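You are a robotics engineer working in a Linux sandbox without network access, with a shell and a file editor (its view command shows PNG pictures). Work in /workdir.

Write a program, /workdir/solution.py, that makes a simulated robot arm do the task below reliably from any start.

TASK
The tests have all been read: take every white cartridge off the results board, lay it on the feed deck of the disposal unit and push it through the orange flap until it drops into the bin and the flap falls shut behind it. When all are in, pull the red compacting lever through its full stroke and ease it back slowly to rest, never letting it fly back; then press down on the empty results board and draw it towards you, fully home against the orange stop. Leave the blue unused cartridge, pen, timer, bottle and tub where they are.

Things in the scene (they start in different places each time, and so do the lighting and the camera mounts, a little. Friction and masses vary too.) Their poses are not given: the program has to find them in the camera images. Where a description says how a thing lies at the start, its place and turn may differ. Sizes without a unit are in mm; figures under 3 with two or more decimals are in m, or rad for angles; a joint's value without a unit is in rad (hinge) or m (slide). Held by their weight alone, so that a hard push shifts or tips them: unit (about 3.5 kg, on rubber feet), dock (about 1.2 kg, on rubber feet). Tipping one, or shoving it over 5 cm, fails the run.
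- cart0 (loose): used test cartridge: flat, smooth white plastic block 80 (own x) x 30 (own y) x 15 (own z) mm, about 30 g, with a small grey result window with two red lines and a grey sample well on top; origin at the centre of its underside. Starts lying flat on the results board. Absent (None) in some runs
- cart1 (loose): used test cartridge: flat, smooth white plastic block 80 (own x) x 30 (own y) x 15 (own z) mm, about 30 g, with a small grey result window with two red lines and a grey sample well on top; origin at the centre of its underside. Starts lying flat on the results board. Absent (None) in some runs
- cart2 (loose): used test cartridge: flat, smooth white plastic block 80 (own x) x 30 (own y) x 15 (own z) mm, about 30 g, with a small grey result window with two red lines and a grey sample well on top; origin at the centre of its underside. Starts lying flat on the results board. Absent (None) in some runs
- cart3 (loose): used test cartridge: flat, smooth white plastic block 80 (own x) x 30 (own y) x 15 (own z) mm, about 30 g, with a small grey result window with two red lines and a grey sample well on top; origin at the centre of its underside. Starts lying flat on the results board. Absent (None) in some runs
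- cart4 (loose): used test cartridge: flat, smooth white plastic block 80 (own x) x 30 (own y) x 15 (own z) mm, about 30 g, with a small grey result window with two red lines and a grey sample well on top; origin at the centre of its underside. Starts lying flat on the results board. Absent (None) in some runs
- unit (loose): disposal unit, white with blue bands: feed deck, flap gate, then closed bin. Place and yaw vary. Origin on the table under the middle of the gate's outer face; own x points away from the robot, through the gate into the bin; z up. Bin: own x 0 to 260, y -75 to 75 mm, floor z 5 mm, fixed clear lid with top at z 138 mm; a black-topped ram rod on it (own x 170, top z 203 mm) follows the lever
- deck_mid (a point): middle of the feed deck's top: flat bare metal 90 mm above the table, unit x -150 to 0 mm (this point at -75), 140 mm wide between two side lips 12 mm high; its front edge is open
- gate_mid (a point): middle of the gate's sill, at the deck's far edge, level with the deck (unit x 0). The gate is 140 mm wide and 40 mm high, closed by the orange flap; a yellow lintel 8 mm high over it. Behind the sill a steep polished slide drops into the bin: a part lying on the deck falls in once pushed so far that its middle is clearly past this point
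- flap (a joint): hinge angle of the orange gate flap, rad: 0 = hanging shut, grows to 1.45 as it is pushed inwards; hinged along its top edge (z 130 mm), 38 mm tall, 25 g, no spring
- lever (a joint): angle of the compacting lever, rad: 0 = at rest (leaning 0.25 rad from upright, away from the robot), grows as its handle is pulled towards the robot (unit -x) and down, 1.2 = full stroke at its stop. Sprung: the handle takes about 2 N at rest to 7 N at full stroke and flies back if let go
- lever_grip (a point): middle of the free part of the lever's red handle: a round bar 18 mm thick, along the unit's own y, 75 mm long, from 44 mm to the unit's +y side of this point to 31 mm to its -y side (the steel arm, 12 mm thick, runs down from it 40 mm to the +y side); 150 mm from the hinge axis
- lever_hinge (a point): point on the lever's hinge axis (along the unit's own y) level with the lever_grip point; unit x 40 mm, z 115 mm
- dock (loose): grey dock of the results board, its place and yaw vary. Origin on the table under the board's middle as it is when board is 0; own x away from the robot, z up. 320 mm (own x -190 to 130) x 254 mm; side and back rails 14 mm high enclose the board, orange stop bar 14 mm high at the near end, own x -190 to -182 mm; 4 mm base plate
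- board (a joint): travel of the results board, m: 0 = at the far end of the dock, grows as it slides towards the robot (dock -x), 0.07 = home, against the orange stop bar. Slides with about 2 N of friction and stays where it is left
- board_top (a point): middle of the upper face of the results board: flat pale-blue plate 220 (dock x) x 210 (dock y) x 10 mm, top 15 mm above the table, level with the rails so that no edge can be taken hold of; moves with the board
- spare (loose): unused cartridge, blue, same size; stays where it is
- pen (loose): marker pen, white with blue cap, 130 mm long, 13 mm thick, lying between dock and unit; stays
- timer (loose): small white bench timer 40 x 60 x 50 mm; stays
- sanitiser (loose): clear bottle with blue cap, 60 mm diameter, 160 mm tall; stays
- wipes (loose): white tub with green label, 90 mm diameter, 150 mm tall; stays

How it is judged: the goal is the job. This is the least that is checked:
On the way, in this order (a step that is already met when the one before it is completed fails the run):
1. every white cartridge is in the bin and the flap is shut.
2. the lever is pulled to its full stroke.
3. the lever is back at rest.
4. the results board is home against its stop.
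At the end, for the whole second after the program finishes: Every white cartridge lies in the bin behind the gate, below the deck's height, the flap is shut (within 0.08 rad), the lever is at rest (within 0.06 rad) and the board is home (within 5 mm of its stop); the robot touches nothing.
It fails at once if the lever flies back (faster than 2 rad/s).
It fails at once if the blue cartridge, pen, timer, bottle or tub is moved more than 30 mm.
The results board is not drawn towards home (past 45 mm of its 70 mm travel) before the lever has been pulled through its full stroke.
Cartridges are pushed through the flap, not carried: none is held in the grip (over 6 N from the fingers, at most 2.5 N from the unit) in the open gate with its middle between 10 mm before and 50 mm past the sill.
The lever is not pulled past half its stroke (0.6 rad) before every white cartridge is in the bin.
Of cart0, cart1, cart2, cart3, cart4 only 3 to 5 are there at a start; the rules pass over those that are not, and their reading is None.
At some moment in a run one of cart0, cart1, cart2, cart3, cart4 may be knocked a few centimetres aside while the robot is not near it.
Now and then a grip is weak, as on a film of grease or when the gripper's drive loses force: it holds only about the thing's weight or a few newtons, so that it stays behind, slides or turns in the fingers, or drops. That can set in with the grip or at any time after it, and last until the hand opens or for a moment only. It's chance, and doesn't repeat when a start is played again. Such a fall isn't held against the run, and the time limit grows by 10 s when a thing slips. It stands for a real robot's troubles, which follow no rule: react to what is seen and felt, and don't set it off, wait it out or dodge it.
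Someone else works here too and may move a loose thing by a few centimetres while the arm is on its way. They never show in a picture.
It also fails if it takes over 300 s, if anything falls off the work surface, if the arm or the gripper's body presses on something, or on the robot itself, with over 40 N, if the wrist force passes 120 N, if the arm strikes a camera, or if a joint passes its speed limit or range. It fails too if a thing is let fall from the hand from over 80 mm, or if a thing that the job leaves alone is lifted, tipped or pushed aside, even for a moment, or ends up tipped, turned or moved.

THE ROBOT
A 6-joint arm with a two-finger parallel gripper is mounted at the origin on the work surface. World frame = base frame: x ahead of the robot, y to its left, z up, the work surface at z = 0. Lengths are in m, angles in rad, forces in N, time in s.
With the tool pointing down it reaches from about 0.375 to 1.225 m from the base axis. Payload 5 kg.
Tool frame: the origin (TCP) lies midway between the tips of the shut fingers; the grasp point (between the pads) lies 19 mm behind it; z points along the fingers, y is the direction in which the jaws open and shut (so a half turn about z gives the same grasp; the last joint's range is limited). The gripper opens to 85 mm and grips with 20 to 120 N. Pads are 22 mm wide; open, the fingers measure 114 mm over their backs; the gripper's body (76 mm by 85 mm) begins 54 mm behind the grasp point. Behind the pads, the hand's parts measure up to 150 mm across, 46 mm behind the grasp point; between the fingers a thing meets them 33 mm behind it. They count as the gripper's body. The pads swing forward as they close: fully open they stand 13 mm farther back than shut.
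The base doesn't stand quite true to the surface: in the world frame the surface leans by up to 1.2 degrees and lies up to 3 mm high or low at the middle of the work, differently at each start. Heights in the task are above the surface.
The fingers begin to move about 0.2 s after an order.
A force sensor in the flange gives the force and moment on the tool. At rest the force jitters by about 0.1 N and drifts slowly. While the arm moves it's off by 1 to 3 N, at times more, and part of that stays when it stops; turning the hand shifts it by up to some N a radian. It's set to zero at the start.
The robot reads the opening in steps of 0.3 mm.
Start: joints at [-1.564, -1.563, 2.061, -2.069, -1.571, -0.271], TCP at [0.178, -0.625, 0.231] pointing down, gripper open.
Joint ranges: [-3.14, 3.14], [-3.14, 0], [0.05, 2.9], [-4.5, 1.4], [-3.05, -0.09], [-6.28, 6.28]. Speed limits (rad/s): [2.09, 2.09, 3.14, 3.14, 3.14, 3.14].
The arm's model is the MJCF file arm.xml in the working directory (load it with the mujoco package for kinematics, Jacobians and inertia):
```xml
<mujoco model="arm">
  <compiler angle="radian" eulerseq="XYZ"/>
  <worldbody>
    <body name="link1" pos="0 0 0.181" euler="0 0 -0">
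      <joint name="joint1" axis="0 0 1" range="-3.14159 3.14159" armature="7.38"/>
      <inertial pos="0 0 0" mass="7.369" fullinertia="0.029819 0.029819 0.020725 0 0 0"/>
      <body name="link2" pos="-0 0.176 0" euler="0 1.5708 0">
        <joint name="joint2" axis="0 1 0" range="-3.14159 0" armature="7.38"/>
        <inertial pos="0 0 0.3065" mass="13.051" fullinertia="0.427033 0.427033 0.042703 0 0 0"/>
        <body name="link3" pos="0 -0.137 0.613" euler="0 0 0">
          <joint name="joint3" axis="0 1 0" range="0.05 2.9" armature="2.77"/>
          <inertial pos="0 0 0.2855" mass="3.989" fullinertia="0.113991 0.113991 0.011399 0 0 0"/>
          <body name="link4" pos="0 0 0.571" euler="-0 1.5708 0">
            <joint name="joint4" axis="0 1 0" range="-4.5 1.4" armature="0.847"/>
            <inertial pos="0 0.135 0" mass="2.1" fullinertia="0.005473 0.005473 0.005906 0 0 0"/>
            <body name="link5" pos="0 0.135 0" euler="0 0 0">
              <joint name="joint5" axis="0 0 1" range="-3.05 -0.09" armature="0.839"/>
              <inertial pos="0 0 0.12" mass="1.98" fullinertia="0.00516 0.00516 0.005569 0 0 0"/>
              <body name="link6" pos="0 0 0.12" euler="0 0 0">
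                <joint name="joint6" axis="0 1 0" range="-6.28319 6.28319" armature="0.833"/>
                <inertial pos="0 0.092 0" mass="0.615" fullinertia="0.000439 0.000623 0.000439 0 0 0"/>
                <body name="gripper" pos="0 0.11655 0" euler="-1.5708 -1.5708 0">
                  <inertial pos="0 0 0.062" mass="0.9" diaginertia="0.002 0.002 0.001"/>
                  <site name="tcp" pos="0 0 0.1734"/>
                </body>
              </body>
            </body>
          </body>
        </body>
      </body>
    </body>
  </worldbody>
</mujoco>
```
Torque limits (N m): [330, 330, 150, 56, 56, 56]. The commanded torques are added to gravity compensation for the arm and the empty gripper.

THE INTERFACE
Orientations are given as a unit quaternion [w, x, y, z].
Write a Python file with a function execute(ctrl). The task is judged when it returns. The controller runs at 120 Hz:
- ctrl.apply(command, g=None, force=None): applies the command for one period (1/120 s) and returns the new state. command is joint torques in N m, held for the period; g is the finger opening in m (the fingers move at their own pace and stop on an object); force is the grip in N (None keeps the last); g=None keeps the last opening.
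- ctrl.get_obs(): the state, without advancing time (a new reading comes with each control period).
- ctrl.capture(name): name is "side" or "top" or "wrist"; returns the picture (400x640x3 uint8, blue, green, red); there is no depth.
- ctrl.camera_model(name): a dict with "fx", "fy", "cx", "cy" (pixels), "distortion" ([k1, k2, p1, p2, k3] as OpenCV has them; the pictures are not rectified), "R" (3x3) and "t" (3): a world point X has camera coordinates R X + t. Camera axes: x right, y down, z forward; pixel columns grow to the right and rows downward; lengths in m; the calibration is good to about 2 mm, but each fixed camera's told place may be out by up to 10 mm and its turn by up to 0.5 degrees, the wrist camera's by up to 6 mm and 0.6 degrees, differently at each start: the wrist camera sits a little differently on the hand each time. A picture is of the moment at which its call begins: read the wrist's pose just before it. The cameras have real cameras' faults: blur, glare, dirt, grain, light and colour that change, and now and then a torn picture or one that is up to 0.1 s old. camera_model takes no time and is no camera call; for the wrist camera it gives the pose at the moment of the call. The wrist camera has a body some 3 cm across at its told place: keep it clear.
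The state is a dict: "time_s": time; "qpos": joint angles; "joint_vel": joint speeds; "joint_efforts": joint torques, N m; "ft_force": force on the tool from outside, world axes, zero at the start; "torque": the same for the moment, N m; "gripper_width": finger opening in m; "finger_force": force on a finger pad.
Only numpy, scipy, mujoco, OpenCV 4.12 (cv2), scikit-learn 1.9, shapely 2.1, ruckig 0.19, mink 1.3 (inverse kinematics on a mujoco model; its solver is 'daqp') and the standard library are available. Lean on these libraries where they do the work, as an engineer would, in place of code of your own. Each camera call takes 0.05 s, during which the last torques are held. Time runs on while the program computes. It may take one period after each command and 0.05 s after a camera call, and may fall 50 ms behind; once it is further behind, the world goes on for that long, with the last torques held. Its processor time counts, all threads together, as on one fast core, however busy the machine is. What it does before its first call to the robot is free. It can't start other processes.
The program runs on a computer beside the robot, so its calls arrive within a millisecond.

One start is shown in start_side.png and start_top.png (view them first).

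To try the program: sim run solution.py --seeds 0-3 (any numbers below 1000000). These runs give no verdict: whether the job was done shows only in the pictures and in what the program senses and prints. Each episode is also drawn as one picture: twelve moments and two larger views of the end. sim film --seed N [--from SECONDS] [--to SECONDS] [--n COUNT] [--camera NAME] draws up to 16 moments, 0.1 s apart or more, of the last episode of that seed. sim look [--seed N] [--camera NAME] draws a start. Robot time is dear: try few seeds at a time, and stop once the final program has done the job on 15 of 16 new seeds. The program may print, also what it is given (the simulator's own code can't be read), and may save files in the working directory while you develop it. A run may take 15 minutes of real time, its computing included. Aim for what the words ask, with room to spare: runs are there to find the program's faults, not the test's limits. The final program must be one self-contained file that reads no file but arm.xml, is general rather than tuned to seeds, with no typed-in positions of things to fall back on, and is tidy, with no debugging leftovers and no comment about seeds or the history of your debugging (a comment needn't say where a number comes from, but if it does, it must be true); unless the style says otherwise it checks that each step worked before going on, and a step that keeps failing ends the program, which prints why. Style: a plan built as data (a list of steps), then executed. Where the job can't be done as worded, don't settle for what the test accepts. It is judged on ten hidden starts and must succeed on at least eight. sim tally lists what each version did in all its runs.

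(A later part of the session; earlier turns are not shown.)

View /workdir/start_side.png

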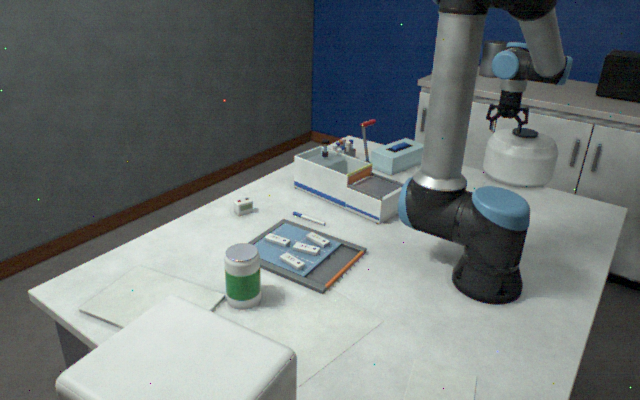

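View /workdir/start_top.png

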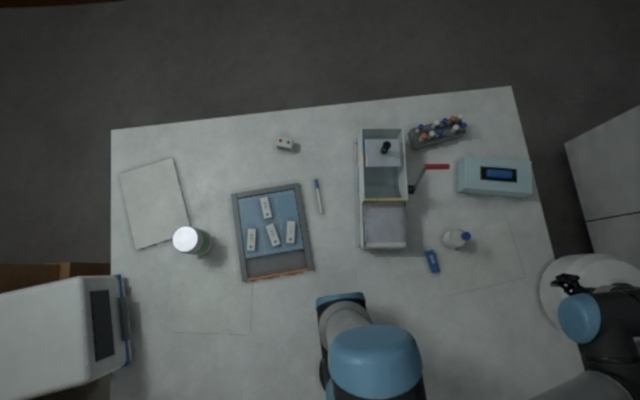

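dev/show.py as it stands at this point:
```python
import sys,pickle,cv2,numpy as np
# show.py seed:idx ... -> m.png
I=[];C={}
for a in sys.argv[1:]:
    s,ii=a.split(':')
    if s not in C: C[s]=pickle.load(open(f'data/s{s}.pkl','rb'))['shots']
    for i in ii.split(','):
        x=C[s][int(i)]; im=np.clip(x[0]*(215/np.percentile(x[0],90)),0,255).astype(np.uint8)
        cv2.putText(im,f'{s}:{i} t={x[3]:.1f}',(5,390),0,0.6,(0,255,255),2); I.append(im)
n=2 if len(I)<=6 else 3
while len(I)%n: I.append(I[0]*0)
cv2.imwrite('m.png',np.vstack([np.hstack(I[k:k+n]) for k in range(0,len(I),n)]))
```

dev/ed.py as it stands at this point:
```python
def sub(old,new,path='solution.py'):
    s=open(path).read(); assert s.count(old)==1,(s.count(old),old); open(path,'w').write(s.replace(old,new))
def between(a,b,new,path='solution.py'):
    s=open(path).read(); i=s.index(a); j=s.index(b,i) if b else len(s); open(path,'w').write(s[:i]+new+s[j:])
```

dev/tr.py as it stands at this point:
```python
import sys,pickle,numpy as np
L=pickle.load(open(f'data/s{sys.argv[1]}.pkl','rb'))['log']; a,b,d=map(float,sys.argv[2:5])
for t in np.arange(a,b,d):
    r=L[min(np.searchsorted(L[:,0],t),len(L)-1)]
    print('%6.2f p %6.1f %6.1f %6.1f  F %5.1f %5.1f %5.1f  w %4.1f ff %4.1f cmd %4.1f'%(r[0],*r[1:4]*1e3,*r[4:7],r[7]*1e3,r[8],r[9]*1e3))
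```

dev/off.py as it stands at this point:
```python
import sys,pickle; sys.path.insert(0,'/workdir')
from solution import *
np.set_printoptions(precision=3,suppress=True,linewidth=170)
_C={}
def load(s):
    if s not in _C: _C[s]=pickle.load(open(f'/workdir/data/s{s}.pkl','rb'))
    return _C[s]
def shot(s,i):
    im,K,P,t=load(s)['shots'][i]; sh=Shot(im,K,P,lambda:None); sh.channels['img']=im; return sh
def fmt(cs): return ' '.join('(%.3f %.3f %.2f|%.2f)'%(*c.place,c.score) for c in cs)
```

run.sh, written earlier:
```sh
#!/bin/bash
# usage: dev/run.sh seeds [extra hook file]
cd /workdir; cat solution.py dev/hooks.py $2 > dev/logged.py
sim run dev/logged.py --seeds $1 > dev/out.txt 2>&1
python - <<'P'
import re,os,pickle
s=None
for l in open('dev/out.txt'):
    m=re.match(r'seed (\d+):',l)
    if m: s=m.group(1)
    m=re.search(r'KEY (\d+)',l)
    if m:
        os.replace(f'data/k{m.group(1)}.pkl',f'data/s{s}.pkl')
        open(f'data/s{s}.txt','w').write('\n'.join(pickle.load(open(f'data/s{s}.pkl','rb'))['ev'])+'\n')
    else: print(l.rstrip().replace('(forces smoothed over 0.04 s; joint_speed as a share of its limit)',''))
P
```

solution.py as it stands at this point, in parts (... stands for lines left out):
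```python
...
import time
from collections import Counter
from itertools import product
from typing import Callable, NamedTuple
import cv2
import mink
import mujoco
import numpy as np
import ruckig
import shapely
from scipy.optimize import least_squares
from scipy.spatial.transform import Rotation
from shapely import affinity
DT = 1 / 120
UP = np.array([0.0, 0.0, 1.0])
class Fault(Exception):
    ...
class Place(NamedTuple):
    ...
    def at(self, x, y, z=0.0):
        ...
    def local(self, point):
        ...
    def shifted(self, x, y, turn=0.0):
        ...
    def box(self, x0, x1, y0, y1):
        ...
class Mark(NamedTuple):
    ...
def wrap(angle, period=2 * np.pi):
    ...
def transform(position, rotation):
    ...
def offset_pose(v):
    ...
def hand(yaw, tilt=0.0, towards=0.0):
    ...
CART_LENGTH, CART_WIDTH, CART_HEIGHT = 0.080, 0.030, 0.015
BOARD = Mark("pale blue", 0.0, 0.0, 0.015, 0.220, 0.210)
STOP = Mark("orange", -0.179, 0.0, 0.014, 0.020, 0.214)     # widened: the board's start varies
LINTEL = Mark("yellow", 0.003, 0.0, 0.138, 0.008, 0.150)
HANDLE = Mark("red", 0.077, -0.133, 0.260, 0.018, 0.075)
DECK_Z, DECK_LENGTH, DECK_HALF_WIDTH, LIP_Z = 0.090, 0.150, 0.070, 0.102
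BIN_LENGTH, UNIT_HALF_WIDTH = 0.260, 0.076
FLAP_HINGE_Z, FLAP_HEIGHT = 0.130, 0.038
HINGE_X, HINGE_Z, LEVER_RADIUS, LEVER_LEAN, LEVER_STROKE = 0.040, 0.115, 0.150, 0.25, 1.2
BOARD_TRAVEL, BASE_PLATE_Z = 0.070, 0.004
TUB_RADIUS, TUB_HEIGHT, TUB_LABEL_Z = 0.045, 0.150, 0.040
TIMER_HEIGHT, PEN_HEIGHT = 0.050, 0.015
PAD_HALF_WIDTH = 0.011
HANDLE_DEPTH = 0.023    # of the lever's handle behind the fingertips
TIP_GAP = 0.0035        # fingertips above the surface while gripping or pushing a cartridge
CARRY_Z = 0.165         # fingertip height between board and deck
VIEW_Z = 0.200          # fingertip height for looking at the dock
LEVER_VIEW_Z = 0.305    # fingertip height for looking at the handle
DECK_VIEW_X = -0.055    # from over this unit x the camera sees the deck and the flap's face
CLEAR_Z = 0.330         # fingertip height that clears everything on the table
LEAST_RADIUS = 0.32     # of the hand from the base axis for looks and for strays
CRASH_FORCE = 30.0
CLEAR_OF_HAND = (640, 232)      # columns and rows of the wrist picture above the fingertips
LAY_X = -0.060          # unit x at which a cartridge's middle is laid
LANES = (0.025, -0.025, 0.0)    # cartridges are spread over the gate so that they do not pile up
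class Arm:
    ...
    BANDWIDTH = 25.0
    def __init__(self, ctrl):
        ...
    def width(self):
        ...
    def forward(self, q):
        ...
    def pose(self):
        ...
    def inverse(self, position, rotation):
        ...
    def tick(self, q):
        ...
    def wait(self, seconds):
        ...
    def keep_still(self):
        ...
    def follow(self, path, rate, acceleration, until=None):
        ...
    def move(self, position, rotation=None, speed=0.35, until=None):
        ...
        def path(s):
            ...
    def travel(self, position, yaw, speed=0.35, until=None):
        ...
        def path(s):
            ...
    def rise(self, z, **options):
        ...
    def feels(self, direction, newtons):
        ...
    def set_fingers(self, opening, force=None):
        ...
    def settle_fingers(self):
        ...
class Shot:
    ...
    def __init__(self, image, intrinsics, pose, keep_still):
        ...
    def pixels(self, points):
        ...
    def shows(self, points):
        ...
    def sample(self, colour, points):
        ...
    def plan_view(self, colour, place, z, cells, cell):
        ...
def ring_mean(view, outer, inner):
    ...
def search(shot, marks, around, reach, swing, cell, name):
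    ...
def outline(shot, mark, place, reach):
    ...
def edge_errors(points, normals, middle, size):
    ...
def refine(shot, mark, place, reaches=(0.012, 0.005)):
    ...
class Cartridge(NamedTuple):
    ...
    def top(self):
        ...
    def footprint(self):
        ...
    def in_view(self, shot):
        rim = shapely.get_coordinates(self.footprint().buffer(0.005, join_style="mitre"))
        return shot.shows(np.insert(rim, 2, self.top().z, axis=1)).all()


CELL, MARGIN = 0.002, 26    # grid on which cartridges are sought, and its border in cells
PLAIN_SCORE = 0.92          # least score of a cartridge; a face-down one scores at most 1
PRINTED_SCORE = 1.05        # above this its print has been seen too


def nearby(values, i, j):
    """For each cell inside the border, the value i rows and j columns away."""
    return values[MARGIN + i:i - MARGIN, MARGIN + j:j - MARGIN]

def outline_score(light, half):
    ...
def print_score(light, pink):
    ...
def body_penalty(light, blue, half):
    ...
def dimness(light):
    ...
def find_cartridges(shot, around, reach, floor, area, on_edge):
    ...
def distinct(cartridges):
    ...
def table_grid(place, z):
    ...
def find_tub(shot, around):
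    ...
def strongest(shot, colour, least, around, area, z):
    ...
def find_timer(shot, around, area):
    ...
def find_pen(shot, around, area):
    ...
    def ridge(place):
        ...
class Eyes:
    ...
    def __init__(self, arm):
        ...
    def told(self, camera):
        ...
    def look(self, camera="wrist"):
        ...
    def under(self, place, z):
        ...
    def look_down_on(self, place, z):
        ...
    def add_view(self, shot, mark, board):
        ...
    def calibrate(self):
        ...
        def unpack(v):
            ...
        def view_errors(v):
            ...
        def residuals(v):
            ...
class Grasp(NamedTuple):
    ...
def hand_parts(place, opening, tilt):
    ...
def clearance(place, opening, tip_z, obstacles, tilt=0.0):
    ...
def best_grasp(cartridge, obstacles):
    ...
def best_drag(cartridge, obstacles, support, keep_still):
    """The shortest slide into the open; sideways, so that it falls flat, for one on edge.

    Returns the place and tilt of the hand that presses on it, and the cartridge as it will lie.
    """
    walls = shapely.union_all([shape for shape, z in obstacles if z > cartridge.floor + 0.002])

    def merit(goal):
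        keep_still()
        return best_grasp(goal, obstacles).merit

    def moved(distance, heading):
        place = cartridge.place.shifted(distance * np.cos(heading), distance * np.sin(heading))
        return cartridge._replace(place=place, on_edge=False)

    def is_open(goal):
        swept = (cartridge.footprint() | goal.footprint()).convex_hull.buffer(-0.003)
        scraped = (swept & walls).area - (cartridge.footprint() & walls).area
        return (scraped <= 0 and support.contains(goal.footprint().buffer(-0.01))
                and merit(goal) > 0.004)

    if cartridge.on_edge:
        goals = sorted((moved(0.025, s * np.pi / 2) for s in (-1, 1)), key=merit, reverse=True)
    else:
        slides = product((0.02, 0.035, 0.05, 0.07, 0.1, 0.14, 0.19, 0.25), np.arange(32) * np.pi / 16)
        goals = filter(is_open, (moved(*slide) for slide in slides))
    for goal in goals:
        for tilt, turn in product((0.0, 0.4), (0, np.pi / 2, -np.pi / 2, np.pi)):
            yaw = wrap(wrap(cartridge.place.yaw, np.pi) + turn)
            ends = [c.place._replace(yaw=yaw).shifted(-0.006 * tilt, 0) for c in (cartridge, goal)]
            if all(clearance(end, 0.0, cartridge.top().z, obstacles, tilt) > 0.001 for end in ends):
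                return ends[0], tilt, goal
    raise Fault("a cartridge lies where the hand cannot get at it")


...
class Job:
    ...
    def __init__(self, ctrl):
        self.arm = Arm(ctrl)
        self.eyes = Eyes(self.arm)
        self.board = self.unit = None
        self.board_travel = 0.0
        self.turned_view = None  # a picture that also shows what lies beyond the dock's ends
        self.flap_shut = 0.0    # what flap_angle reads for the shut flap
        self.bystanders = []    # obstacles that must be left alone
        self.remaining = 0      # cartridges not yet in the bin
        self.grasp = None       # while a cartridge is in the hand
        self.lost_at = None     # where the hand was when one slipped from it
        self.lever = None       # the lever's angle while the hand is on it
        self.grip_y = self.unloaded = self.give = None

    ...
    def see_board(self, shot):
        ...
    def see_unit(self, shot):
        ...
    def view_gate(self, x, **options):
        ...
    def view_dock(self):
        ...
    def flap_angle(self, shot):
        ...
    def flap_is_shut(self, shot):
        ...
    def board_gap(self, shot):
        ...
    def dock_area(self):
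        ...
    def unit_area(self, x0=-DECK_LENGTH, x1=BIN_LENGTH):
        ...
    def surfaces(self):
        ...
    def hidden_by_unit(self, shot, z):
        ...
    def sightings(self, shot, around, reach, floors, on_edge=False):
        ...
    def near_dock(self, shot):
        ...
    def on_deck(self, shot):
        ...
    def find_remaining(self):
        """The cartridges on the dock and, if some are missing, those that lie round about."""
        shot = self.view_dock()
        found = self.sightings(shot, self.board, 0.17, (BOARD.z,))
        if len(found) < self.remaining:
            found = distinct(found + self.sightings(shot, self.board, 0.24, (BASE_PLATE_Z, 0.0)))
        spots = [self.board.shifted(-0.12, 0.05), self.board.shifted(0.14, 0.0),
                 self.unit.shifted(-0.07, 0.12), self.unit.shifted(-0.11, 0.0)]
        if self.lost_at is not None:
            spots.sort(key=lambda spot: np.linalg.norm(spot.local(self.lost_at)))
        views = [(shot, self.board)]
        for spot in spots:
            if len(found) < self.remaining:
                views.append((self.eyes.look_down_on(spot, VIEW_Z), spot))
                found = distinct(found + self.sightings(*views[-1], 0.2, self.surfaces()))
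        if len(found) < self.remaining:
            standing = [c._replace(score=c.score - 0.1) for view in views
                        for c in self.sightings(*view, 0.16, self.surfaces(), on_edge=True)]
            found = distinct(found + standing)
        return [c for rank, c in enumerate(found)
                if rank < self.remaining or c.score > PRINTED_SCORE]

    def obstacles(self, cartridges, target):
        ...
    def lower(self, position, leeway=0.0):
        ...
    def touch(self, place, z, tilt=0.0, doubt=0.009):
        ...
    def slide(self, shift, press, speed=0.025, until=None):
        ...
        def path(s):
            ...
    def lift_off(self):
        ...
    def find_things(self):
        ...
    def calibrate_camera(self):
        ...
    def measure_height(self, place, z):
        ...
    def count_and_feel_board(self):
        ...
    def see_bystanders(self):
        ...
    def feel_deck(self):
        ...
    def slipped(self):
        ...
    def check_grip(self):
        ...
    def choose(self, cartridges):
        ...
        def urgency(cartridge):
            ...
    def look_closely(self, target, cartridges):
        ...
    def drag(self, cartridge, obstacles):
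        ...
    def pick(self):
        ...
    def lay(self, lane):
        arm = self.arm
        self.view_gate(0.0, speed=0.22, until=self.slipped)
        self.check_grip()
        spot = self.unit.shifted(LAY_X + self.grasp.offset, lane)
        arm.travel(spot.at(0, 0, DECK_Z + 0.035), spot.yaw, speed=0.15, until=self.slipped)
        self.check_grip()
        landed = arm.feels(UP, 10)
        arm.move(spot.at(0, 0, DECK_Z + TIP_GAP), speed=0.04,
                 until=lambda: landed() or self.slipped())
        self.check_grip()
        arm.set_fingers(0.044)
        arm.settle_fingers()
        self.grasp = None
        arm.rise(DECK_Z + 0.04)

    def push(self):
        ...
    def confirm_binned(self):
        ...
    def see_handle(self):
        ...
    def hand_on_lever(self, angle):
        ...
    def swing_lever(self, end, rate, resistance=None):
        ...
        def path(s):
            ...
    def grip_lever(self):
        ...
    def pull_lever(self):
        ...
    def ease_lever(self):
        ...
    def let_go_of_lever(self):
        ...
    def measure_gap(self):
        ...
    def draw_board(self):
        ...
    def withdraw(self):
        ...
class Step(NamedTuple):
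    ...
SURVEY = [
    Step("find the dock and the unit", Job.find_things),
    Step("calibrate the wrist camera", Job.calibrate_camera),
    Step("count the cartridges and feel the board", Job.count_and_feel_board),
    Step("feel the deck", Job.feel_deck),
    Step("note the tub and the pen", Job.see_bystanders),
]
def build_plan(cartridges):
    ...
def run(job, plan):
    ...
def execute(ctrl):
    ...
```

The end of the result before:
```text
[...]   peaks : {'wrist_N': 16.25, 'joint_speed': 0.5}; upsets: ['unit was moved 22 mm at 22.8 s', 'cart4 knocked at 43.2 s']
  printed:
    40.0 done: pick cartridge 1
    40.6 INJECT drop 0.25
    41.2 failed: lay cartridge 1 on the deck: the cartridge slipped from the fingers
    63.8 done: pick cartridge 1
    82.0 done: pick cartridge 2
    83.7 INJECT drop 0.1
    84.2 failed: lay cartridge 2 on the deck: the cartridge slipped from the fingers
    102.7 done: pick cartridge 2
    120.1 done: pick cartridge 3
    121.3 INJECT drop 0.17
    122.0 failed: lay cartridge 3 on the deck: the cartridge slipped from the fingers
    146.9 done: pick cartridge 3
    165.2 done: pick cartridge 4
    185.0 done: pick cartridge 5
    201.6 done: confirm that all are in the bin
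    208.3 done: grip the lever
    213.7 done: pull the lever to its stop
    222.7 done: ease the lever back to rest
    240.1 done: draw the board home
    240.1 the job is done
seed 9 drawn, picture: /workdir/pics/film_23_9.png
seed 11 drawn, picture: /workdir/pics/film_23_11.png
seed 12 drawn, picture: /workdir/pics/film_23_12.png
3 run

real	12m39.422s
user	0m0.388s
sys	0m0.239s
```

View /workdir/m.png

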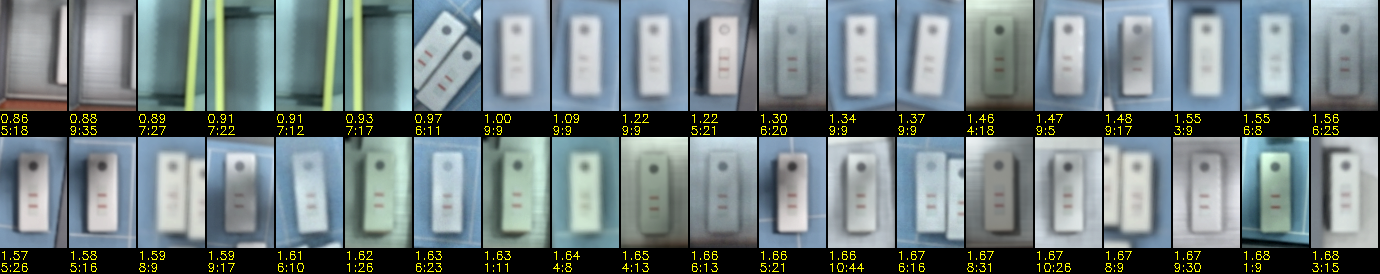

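```bash
cd /workdir; grep -E "sightings|best_drag|PRINT" data/s11.txt | cut -c1-260 | sed -n 8,32p; grep -H -E "best_drag|True" data/s9.txt data/s12.txt | cut -c1-200; python dev/show.py 11:12,13,14,15,16,17
```

View /workdir/m.png

```text
 34.17 #11 sightings (((0.5872 0.0732 0.0383) 0.0150 False 1.7000) ((0.6013 0.1386 0.0707) 0.0150 False 1.7000) ((0.5200 0.1501 0.1106) 0.0150 False 1.7000)) 
 36.05 #12 sightings (((0.6020 0.1379 0.0685) 0.0150 False 1.7000) ((0.5878 0.0729 0.0381) 0.0150 False 1.7000)) 
 39.59 #12 PRINT done: pick cartridge 1
 40.07 #12 PRINT INJECT drop 0.2500
 40.70 #12 PRINT failed: lay cartridge 1 on the deck: the cartridge slipped from the fingers
 42.77 #13 sightings (((0.5197 0.1500 0.1067) 0.0150 False 1.7000) ((0.6011 0.1387 0.0706) 0.0150 False 1.7000)) 
 43.51 #13 sightings () 
 46.18 #14 sightings () 
 48.10 #15 sightings () 
 51.07 #16 sightings (((0.6027 0.1384 0.0702) 0.0150 False 1.7000)) 
 53.77 #17 sightings (((0.5188 0.1508 0.1097) 0.0150 False 1.7000)) 
 54.80 #17 sightings () 
 55.77 #17 sightings (((0.5133 -0.0549 -0.0092) 0.0000 True 0.9999)) 
 56.47 #17 sightings () 
 57.21 #17 sightings () 
 58.23 #17 sightings () 
 59.98 #18 sightings (((0.5167 -0.0535 -0.0208) 0.0000 True 0.9634)) 
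 59.99 #18 best_drag ((0.5167 -0.0535 -0.0208) 0.0000 ((0.5162 -0.0785 -0.0208) 0.0000 False 0.9634))
 69.29 #19 sightings () 
 69.29 #19 PRINT failed: pick cartridge 1: the cartridge is no longer where it was
 71.37 #20 sightings (((0.5205 0.1501 0.1051) 0.0150 False 1.7000) ((0.6018 0.1387 0.0701) 0.0150 False 1.7000)) 
 72.07 #20 sightings () 
 74.72 #21 sightings () 
 76.61 #22 sightings () 
 79.58 #23 sightings (((0.6024 0.1386 0.0680) 0.0150 False 1.7000)) 
data/s9.txt: 48.43 #15 best_drag ((0.4450 -0.0263 1.5907) 0.0000 ((0.4633 -0.0183 0.0199) 0.0000 False 1.6964))
data/s9.txt: 91.63 #24 best_drag ((0.4171 -0.1323 0.0031) 0.0000 ((0.3986 -0.1400 0.0031) 0.0900 False 1.6994))
data/s9.txt:129.88 #33 best_drag ((0.4242 -0.0541 1.9006) 0.4000 ((0.4389 -0.0204 0.3298) 0.0000 False 1.6981))
data/s9.txt:213.54 #51 swing_lever True (1.2082 [ 0.0001  0.     -0.0053] [10.3424  1.7766  9.2518] 0.0170)
data/s12.txt:110.36 #31 best_drag ((0.5699 0.0285 1.4754) 0.4000 ((0.4307 0.0442 -0.0954) 0.0000 False 1.6983))
data/s12.txt:178.17 #44 swing_lever True (1.2198 [-0.0009  0.     -0.0064] [10.491   0.0753  8.9412] 0.0170)
```

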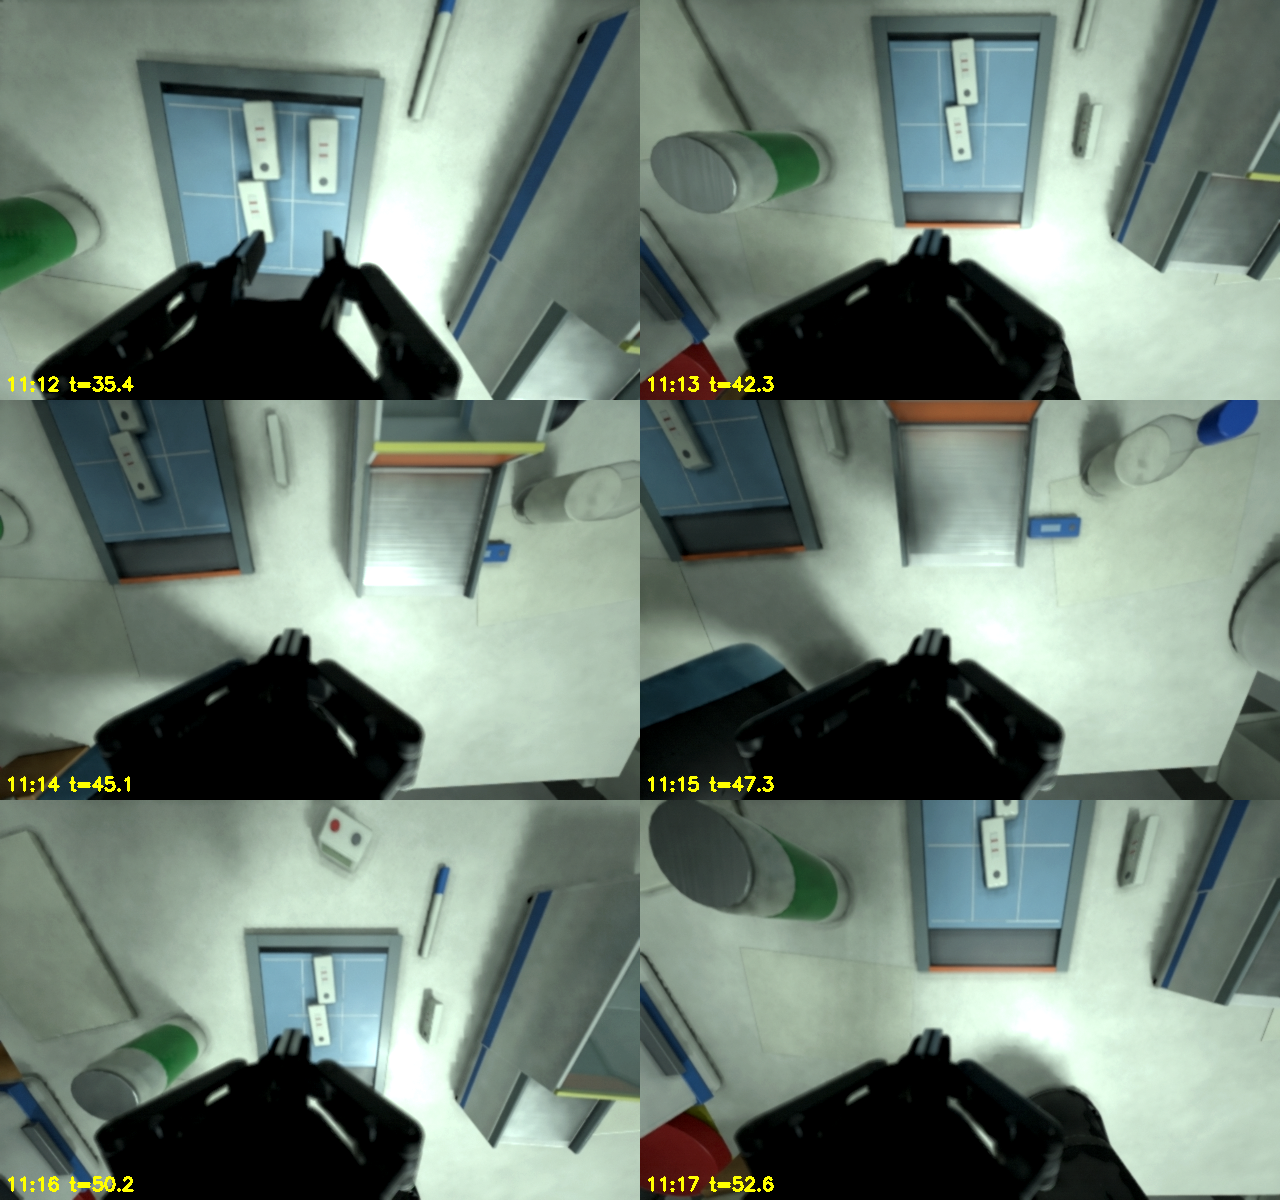

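```bash
cd /workdir; cat > dev/e14.py <<'E'
from ed import *
between('''    if cartridge.on_edge:
        goals''','''    raise Fault("a cartridge lies where''','''    if cartridge.on_edge:   # flat fingertips would hold it upright; their edge lets it roll
        goals = sorted((moved(0.03, s * np.pi / 2) for s in (-1, 1)), key=merit, reverse=True)
        postures = [(0.4, np.pi / 2), (0.4, -np.pi / 2)]
    else:
        slides = product((0.02, 0.035, 0.05, 0.07, 0.1, 0.14, 0.19, 0.25), np.arange(32) * np.pi / 16)
        goals = filter(is_open, (moved(*slide) for slide in slides))
        postures = list(product((0.0, 0.4), (0, np.pi / 2, -np.pi / 2, np.pi)))
    top = cartridge.top()
    for goal in goals:
        for tilt, turn in postures:
            yaw = wrap(wrap(cartridge.place.yaw, np.pi) + turn)
            offset = top.width / 2 - 0.0075 - PAD_HALF_WIDTH * np.cos(tilt) if tilt else 0.0
            ends = [c.place._replace(yaw=yaw).shifted(offset, 0) for c in (cartridge, goal)]
            if all(clearance(end, 0.0, top.z, obstacles, tilt) > 0.001 for end in ends):
                return ends[0], tilt, goal
''')
E
python dev/e14.py; sed 's/^DROPS=.*/DROPS=[0.25,0.29,0.25]/' dev/drop.py > dev/drop3.py; time dev/run.sh 11,13 dev/drop3.py | grep -v -E "done: (lay|push|find|cal|count|feel|note)";  grep -H -A1 -E "best_drag|True" data/s11.txt data/s13.txt | cut -c1-200; grep -H -E "sightings.* (0\.9...|1\.0...)\)" data/s1[13].txt | cut -c1-200
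```

```text
seed 11: ran (207.23 s, 0.7 s of it while the program computed)
  peaks : {'wrist_N': 6.38, 'joint_speed': 0.5}; upsets: ['cart4 knocked at 25.6 s']
  printed:
    39.5 done: pick cartridge 1
    40.0 INJECT drop 0.25
    40.6 failed: lay cartridge 1 on the deck: the cartridge slipped from the fingers
    49.8 done: pick cartridge 1
    68.2 done: pick cartridge 2
    68.7 INJECT drop 0.29
    69.4 failed: lay cartridge 2 on the deck: the cartridge slipped from the fingers
    91.8 done: pick cartridge 2
    120.7 failed: pick cartridge 3: no cartridge is to be seen
    137.5 failed: pick cartridge 3: no cartridge is to be seen
    154.6 failed: pick cartridge 3: no cartridge is to be seen
    171.6 failed: pick cartridge 3: no cartridge is to be seen
    188.5 failed: pick cartridge 3: no cartridge is to be seen
    205.6 failed: pick cartridge 3: no cartridge is to be seen
    205.6 giving up: 'pick cartridge 3' failed 6 times: no cartridge is to be seen
seed 13: ran (193.28 s, 0.3 s of it while the program computed)
  peaks : {'wrist_N': 16.72, 'joint_speed': 0.5}; upsets: ['unit was moved 32 mm at 22.2 s', 'cart0 knocked at 53.3 s']
  printed:
    39.8 done: pick cartridge 1
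    40.6 INJECT drop 0.25
    41.3 failed: lay cartridge 1 on the deck: the cartridge slipped from the fingers
    65.2 done: pick cartridge 1
    83.2 INJECT drop 0.29
    83.4 done: pick cartridge 2
    83.8 failed: lay cartridge 2 on the deck: the cartridge slipped from the fingers
    91.1 done: pick cartridge 2
    109.4 done: pick cartridge 3
    110.2 INJECT drop 0.25
    110.8 failed: lay cartridge 3 on the deck: the cartridge slipped from the fingers
    119.5 done: pick cartridge 3
    137.4 done: pick cartridge 4
    153.7 done: confirm that all are in the bin
    160.4 done: grip the lever
    166.0 done: pull the lever to its stop
    174.8 done: ease the lever back to rest
    191.6 done: draw the board home
    191.6 the job is done
seed 11 drawn, picture: /workdir/pics/film_25_11.png
seed 13 drawn, picture: /workdir/pics/film_25_13.png
2 run
data/s13.txt: 46.38 #14 best_drag ((0.5174 -0.0678 1.6193) 0.4000 ((0.4874 -0.0019 0.0485) 0.0000 False 0.9772))
data/s13.txt- 46.55 #14 >> touch
--
data/s13.txt:165.80 #41 swing_lever True (1.2148 [-0.0002  0.     -0.0062] [9.1987 0.1258 8.241 ] 0.0170)
data/s13.txt-166.00 #41 PRINT done: pull the lever to its stop
data/s13.txt: 43.98 #13 sightings (((0.5173 -0.0628 0.0158) 0.0000 False 0.9911)) 
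data/s13.txt: 45.92 #14 sightings (((0.5173 -0.0652 0.0485) 0.0000 False 0.9772)) 
data/s13.txt: 60.95 #15 sightings (((0.5278 0.0868 -0.1139) 0.0150 False 1.7000) ((0.4878 -0.0014 0.0502) 0.0000 False 0.9986)) 
data/s13.txt: 70.57 #17 sightings (((0.4814 -0.1856 -0.0623) 0.0900 False 0.9888)) 

real	10m11.551s
user	0m0.537s
sys	0m0.175s
```

```bash
cd /workdir; grep -E "sightings|best_drag|PRINT" data/s11.txt | cut -c1-200 | sed -n 22,60p; python dev/show.py 11:20,21,22,29,30,31
```

View /workdir/m.png

```text
 64.62 #19 sightings (((0.6023 0.1390 0.0724) 0.0150 False 1.7000)) 
 68.16 #19 PRINT done: pick cartridge 2
 68.72 #19 PRINT INJECT drop 0.2900
 69.36 #19 PRINT failed: lay cartridge 2 on the deck: the cartridge slipped from the fingers
 71.34 #20 sightings (((0.5204 0.1501 0.1048) 0.0150 False 1.7000)) 
 72.03 #20 sightings () 
 74.65 #21 sightings () 
 76.47 #22 sightings () 
 79.43 #23 sightings () 
 82.10 #24 sightings (((0.5189 0.1507 0.1040) 0.0150 False 1.7000)) 
 83.09 #24 sightings () 
 84.08 #24 sightings () 
 84.73 #24 sightings () 
 85.48 #24 sightings () 
 86.51 #24 sightings () 
 88.26 #25 sightings (((0.5199 0.1509 0.1081) 0.0150 False 1.7000)) 
 91.80 #25 PRINT done: pick cartridge 2
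 96.81 #26 PRINT done: lay cartridge 2 on the deck
 98.25 #27 sightings (((0.3988 -0.2259 -0.1253) 0.0900 False 1.5970)) 
103.27 #28 sightings () 
103.27 #28 PRINT done: push cartridge 2 through the flap
105.60 #29 sightings () 
106.41 #29 sightings () 
109.04 #30 sightings () 
110.90 #31 sightings () 
113.85 #32 sightings () 
116.43 #33 sightings () 
117.43 #33 sightings () 
118.31 #33 sightings () 
118.96 #33 sightings () 
119.67 #33 sightings () 
120.66 #33 sightings () 
120.66 #33 PRINT failed: pick cartridge 3: no cartridge is to be seen
122.24 #34 sightings () 
122.95 #34 sightings () 
125.63 #35 sightings () 
127.47 #36 sightings () 
130.43 #37 sightings () 
133.07 #38 sightings ()
```

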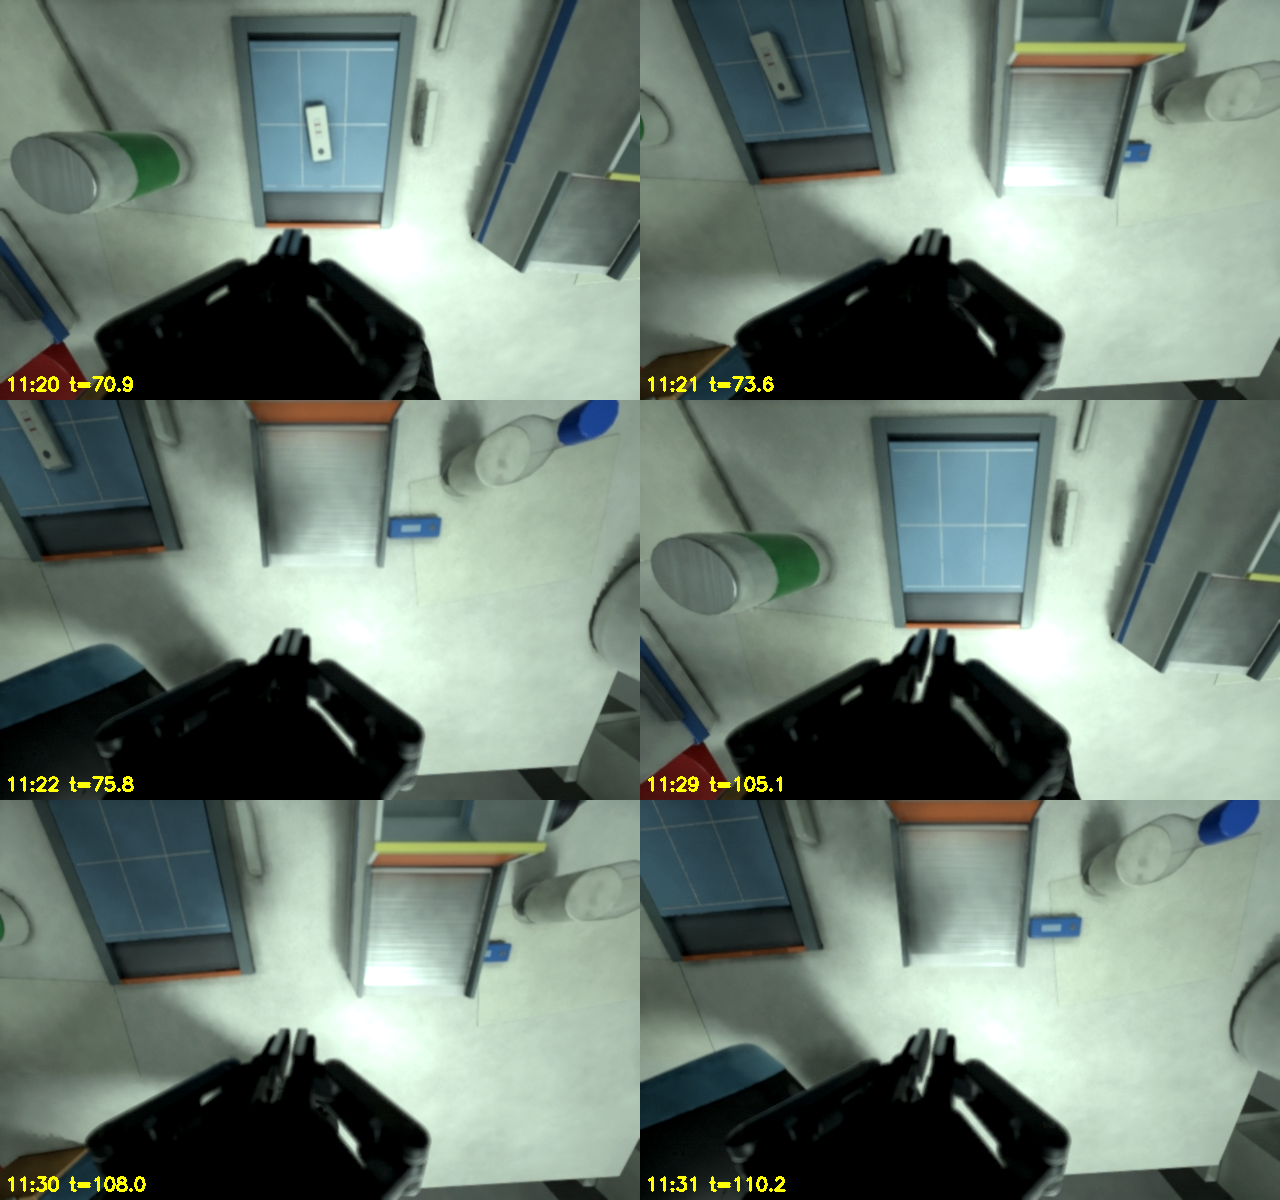

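```bash
cd /workdir; cat > dev/e15.py <<'E'
from ed import *
between('''        spots = [self.board.shifted(-0.12''','''        return [c for rank''','''        spots = [self.board.shifted(-0.12, 0.05), self.board.shifted(0.14, 0.0),
                 self.board.shifted(0.02, -0.15), self.unit.shifted(-0.07, 0.13),
                 self.unit.shifted(-0.08, 0.0), self.board.shifted(0.0, 0.03)]
        if self.lost_at is not None:
            spots.append(Place(*self.lost_at[:2], self.unit.yaw))
            spots.sort(key=lambda spot: np.linalg.norm(spot.local(self.lost_at)))
        for spot in spots:
            if sum(c.score > SURE_SCORE for c in found) >= self.remaining:
                break
            shot = self.eyes.look_down_on(spot, VIEW_Z)
            found = distinct(found + self.sightings(shot, spot, 0.2, self.surfaces()))
            if sum(c.score > SURE_SCORE for c in found) < self.remaining:
                standing = self.sightings(shot, spot, 0.13, self.surfaces(), on_edge=True)
                found = distinct(found + standing)
''')
sub('''PRINTED_SCORE = 1.05''','''SURE_SCORE = 0.96           # above this there is no need to look on for a better match
PRINTED_SCORE = 1.05''')
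sub('''        self.grasp = None
        arm.rise(DECK_Z + 0.04)''','''        self.grasp, self.lost_at = None, None
        arm.rise(DECK_Z + 0.04)''')
E
python dev/e15.py; sed 's/^DROPS=.*/DROPS=[0.25,0.29,0.29]/' dev/drop.py > dev/drop3.py; echo "
_bp=build_plan
def build_plan(n): return _bp(n)[:-4]" >> dev/drop3.py; time dev/run.sh 11 dev/drop3.py | grep -v -E "done: (lay|push|find|cal|count|feel|note)";  grep -H -A2 -E "best_drag|True" data/s11.txt  | cut -c1-200
```

```text
seed 11: ran (145.06 s, 0.95 s of it while the program computed)
  peaks : {'wrist_N': 5.77, 'joint_speed': 0.5}; upsets: ['cart4 knocked at 25.6 s']
  printed:
    39.9 done: pick cartridge 1
    40.3 INJECT drop 0.25
    41.0 failed: lay cartridge 1 on the deck: the cartridge slipped from the fingers
    49.9 failed: pick cartridge 1: the cartridge slipped from the fingers
    59.9 done: pick cartridge 1
    78.4 done: pick cartridge 2
    79.0 INJECT drop 0.29
    79.7 failed: lay cartridge 2 on the deck: the cartridge slipped from the fingers
    90.0 failed: pick cartridge 2: the cartridge is no longer where it was
    100.2 failed: pick cartridge 2: the cartridge is no longer where it was
    110.8 failed: pick cartridge 2: the cartridge is no longer where it was
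    121.4 failed: pick cartridge 2: the cartridge is no longer where it was
    132.2 failed: pick cartridge 2: the cartridge is no longer where it was
    142.8 failed: pick cartridge 2: the cartridge is no longer where it was
    143.5 giving up: 'pick cartridge 2' failed 6 times: the cartridge is no longer where it was
seed 11 drawn, picture: /workdir/pics/film_26_11.png
1 run
data/s11.txt: 85.88 #23 sightings (((0.5374 -0.0181 0.0051) 0.0000 True 0.9551)) 
data/s11.txt- 87.97 #24 sightings (((0.5204 0.1482 0.0981) 0.0150 False 1.7000)) 
data/s11.txt: 88.71 #24 sightings (((0.5381 -0.0164 0.0085) 0.0000 True 0.9790)) 
data/s11.txt- 89.96 #25 sightings () 
data/s11.txt- 89.96 #25 PRINT failed: pick cartridge 2: the cartridge is no longer where it was
--
data/s11.txt: 96.47 #27 sightings (((0.5371 -0.0182 0.0028) 0.0000 True 0.9409)) 
data/s11.txt- 98.41 #28 sightings (((0.5199 0.1477 0.1060) 0.0150 False 1.7000)) 
data/s11.txt: 99.02 #28 sightings (((0.5377 -0.0163 0.0025) 0.0000 True 0.9778)) 
data/s11.txt-100.23 #29 sightings () 
data/s11.txt-100.23 #29 PRINT failed: pick cartridge 2: the cartridge is no longer where it was
--
data/s11.txt:106.69 #31 sightings (((0.5365 -0.0183 0.0045) 0.0000 True 0.9206)) 
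data/s11.txt-108.83 #32 sightings (((0.5197 0.1478 0.1052) 0.0150 False 1.7000)) 
data/s11.txt:109.59 #32 sightings (((0.5374 -0.0162 0.0035) 0.0000 True 0.9671)) 
data/s11.txt-110.83 #33 sightings () 
data/s11.txt-110.83 #33 PRINT failed: pick cartridge 2: the cartridge is no longer where it was
--
data/s11.txt:117.33 #35 sightings (((0.5368 -0.0186 0.0021) 0.0000 True 0.9572)) 
data/s11.txt-119.45 #36 sightings (((0.5199 0.1479 0.1066) 0.0150 False 1.7000)) 
data/s11.txt:120.16 #36 sightings (((0.5380 -0.0162 0.0056) 0.0000 True 0.9670)) 
data/s11.txt-121.42 #37 sightings () 
data/s11.txt-121.42 #37 PRINT failed: pick cartridge 2: the cartridge is no longer where it was
--
data/s11.txt:128.02 #39 sightings (((0.5374 -0.0188 0.0035) 0.0000 True 0.9578)) 
data/s11.txt-130.17 #40 sightings (((0.5202 0.1479 0.1070) 0.0150 False 1.7000)) 
data/s11.txt:130.90 #40 sightings (((0.5379 -0.0162 0.0050) 0.0000 True 0.9838)) 
data/s11.txt-132.15 #41 sightings () 
data/s11.txt-132.15 #41 PRINT failed: pick cartridge 2: the cartridge is no longer where it was
--
data/s11.txt:138.74 #43 sightings (((0.5371 -0.0184 0.0039) 0.0000 True 0.9387)) 
data/s11.txt-140.78 #44 sightings (((0.5200 0.1482 0.1014) 0.0150 False 1.7000)) 
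data/s11.txt:141.48 #44 sightings (((0.5378 -0.0163 0.0060) 0.0000 True 0.9814)) 
data/s11.txt-142.75 #45 sightings () 
data/s11.txt-142.75 #45 PRINT failed: pick cartridge 2: the cartridge is no longer where it was

real	7m53.735s
user	0m0.585s
sys	0m0.116s
```

```bash
cd /workdir; grep -E "sightings|PRINT" data/s11.txt | sed -n 11,22p | cut -c1-220; python dev/tr.py 11 47.9 49.9 0.1; python dev/show.py 11:14,16,24,25; python - <<'E'
import sys; sys.path.insert(0,'dev')
from off import *
p=Place(.538,-.0164,.008)
for i in (23,24,25,29):
    sh=shot(11,i); l,b=(sh.plan_view(c,p,.03,30,.002) for c in('light','blue'))
    o=outline_score(l,4); k=np.unravel_index(o.argmax(),o.shape); print(i,k,o[k],body_penalty(l,b,4)[k],dimness(l)[k])
    print(l[20:41,20:41].mean(0).round(2)); print(l[5:15,29:32].mean(1).round(2),l[46:56,29:32].mean(1).round(2))
E
```

View /workdir/m.png

```text
 40.33 #12 PRINT INJECT drop 0.2500
 40.97 #12 PRINT failed: lay cartridge 1 on the deck: the cartridge slipped from the fingers
 43.22 #13 sightings (((0.5202 0.1499 0.1142) 0.0150 False 1.7000) ((0.6015 0.1386 0.0749) 0.0150 False 1.7000)) 
 44.17 #13 sightings (((0.5171 -0.0609 -0.0637) 0.0000 False 1.6318)) 
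 46.17 #14 sightings (((0.5169 -0.0626 -0.0470) 0.0000 False 1.6802)) 
 49.87 #14 PRINT failed: pick cartridge 1: the cartridge slipped from the fingers
 52.85 #15 sightings (((0.5204 0.1500 0.1160) 0.0150 False 1.7000) ((0.6016 0.1387 0.0727) 0.0150 False 1.7000)) 
 53.62 #15 sightings (((0.5175 -0.0611 -0.0553) 0.0000 False 1.6353)) 
 55.59 #16 sightings (((0.5173 -0.0628 -0.0526) 0.0000 False 1.6800)) 
 59.86 #16 PRINT done: pick cartridge 1
 64.15 #17 PRINT done: lay cartridge 1 on the deck
 65.63 #18 sightings (((0.3959 -0.2504 -0.1008) 0.0900 False 1.6884)) 
 47.90 p  516.7  -62.3   48.2  F   1.8   1.1  -0.1  w 47.9 ff  0.0 cmd 48.0
 48.00 p  516.8  -62.4   36.3  F   1.7   1.3   0.2  w 47.9 ff  0.0 cmd 48.0
 48.10 p  516.8  -62.4   27.6  F   1.0   0.7  -1.3  w 47.9 ff  0.0 cmd 48.0
 48.20 p  516.9  -62.4   26.1  F   1.4   0.5   0.2  w 47.9 ff  0.0 cmd 48.0
 48.31 p  516.8  -62.4   24.8  F   1.0   0.1   1.3  w 47.9 ff  0.0 cmd 48.0
 48.41 p  516.8  -62.5   20.8  F   1.5   0.8   0.6  w 47.9 ff  0.0 cmd 48.0
 48.51 p  516.9  -62.5   16.9  F   1.2   0.6   0.6  w 47.9 ff  0.0 cmd 48.0
 48.61 p  516.9  -62.5   12.9  F   1.3   0.4   0.6  w 47.9 ff  0.0 cmd 48.0
 48.71 p  516.9  -62.5    8.9  F   1.1   0.1   0.5  w 47.9 ff  0.0 cmd 48.0
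 48.81 p  516.9  -62.5    4.9  F   0.9   0.6   0.5  w 47.9 ff  0.0 cmd 48.0
 48.91 p  516.9  -62.5    1.4  F   1.3   0.7  -0.4  w 47.9 ff  0.0 cmd 48.0
 49.01 p  516.9  -62.6    1.1  F   1.3   0.6   0.4  w 47.9 ff  0.0 cmd  0.0
 49.11 p  516.9  -62.6    1.0  F   1.2   0.8   0.8  w 47.9 ff  0.0 cmd  0.0
 49.21 p  516.9  -62.6    1.0  F   1.4   0.7   0.4  w 43.3 ff  0.0 cmd  0.0
 49.31 p  516.9  -62.6    1.0  F  -4.6   3.0  24.3  w 29.0 ff 39.8 cmd  0.0
 49.41 p  517.0  -62.6    1.1  F   0.7   0.6   3.2  w 28.7 ff 40.1 cmd  0.0
 49.51 p  516.8  -62.5    1.7  F   1.1   0.2  -1.0  w 28.7 ff 39.9 cmd  0.0
 49.61 p  516.8  -62.5    8.9  F   0.7   0.8  -1.0  w 30.0 ff  1.8 cmd  0.0
 49.71 p  516.8  -62.4   26.0  F   1.0   0.3  -0.4  w 27.8 ff  0.0 cmd  0.0
 49.81 p  516.9  -62.3   47.8  F   1.5   0.6   4.0  w 12.4 ff  0.0 cmd  0.0
23 (np.int64(3), np.int64(3)) 0.95404273 0.0 0.0
[ 0.02 -0.   -0.05 -0.12 -0.18 -0.14 -0.04  0.04  0.06  0.06  0.05  0.03 -0.02 -0.15 -0.23 -0.21 -0.2  -0.2  -0.21 -0.21 -0.22]
[0.19 0.18 0.17 0.14 0.11 0.12 0.14 0.14 0.14 0.14] [-0.06 -0.06 -0.11 -0.27 -0.41 -0.43 -0.4  -0.38 -0.35 -0.3 ]
24 (np.int64(3), np.int64(4)) 0.94741756 0.0 0.0
[ 0.18  0.15  0.14  0.13  0.12  0.09  0.11  0.16  0.2   0.21  0.21  0.2   0.14 -0.04 -0.32 -0.44 -0.32 -0.13 -0.01  0.01  0.01]
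[0.24 0.23 0.22 0.19 0.17 0.17 0.2  0.22 0.22 0.21] [ 0.2   0.19  0.16  0.04 -0.16 -0.26 -0.22 -0.19 -0.16 -0.11]
25 (np.int64(3), np.int64(3)) 0.8431612 0.0 0.0
[ 0.36  0.32  0.31  0.3   0.28  0.26  0.24  0.25  0.27  0.27  0.25  0.23  0.2   0.08 -0.13 -0.21 -0.1   0.04  0.09  0.07  0.07]
[0.46 0.45 0.45 0.43 0.38 0.35 0.35 0.35 0.35 0.34] [ 0.16  0.16  0.13  0.01 -0.15 -0.14 -0.08 -0.04  0.    0.05]
29 (np.int64(3), np.int64(2)) 0.8486169 0.0 0.0008214116
[ 0.37  0.34  0.32  0.31  0.3   0.27  0.25  0.26  0.28  0.28  0.26  0.24  0.21  0.06 -0.17 -0.22 -0.09  0.05  0.1   0.08  0.09]
[0.46 0.45 0.44 0.41 0.36 0.35 0.37 0.37 0.35 0.34] [ 0.17  0.17  0.14 -0.02 -0.19 -0.15 -0.08 -0.05 -0.01  0.04]
```

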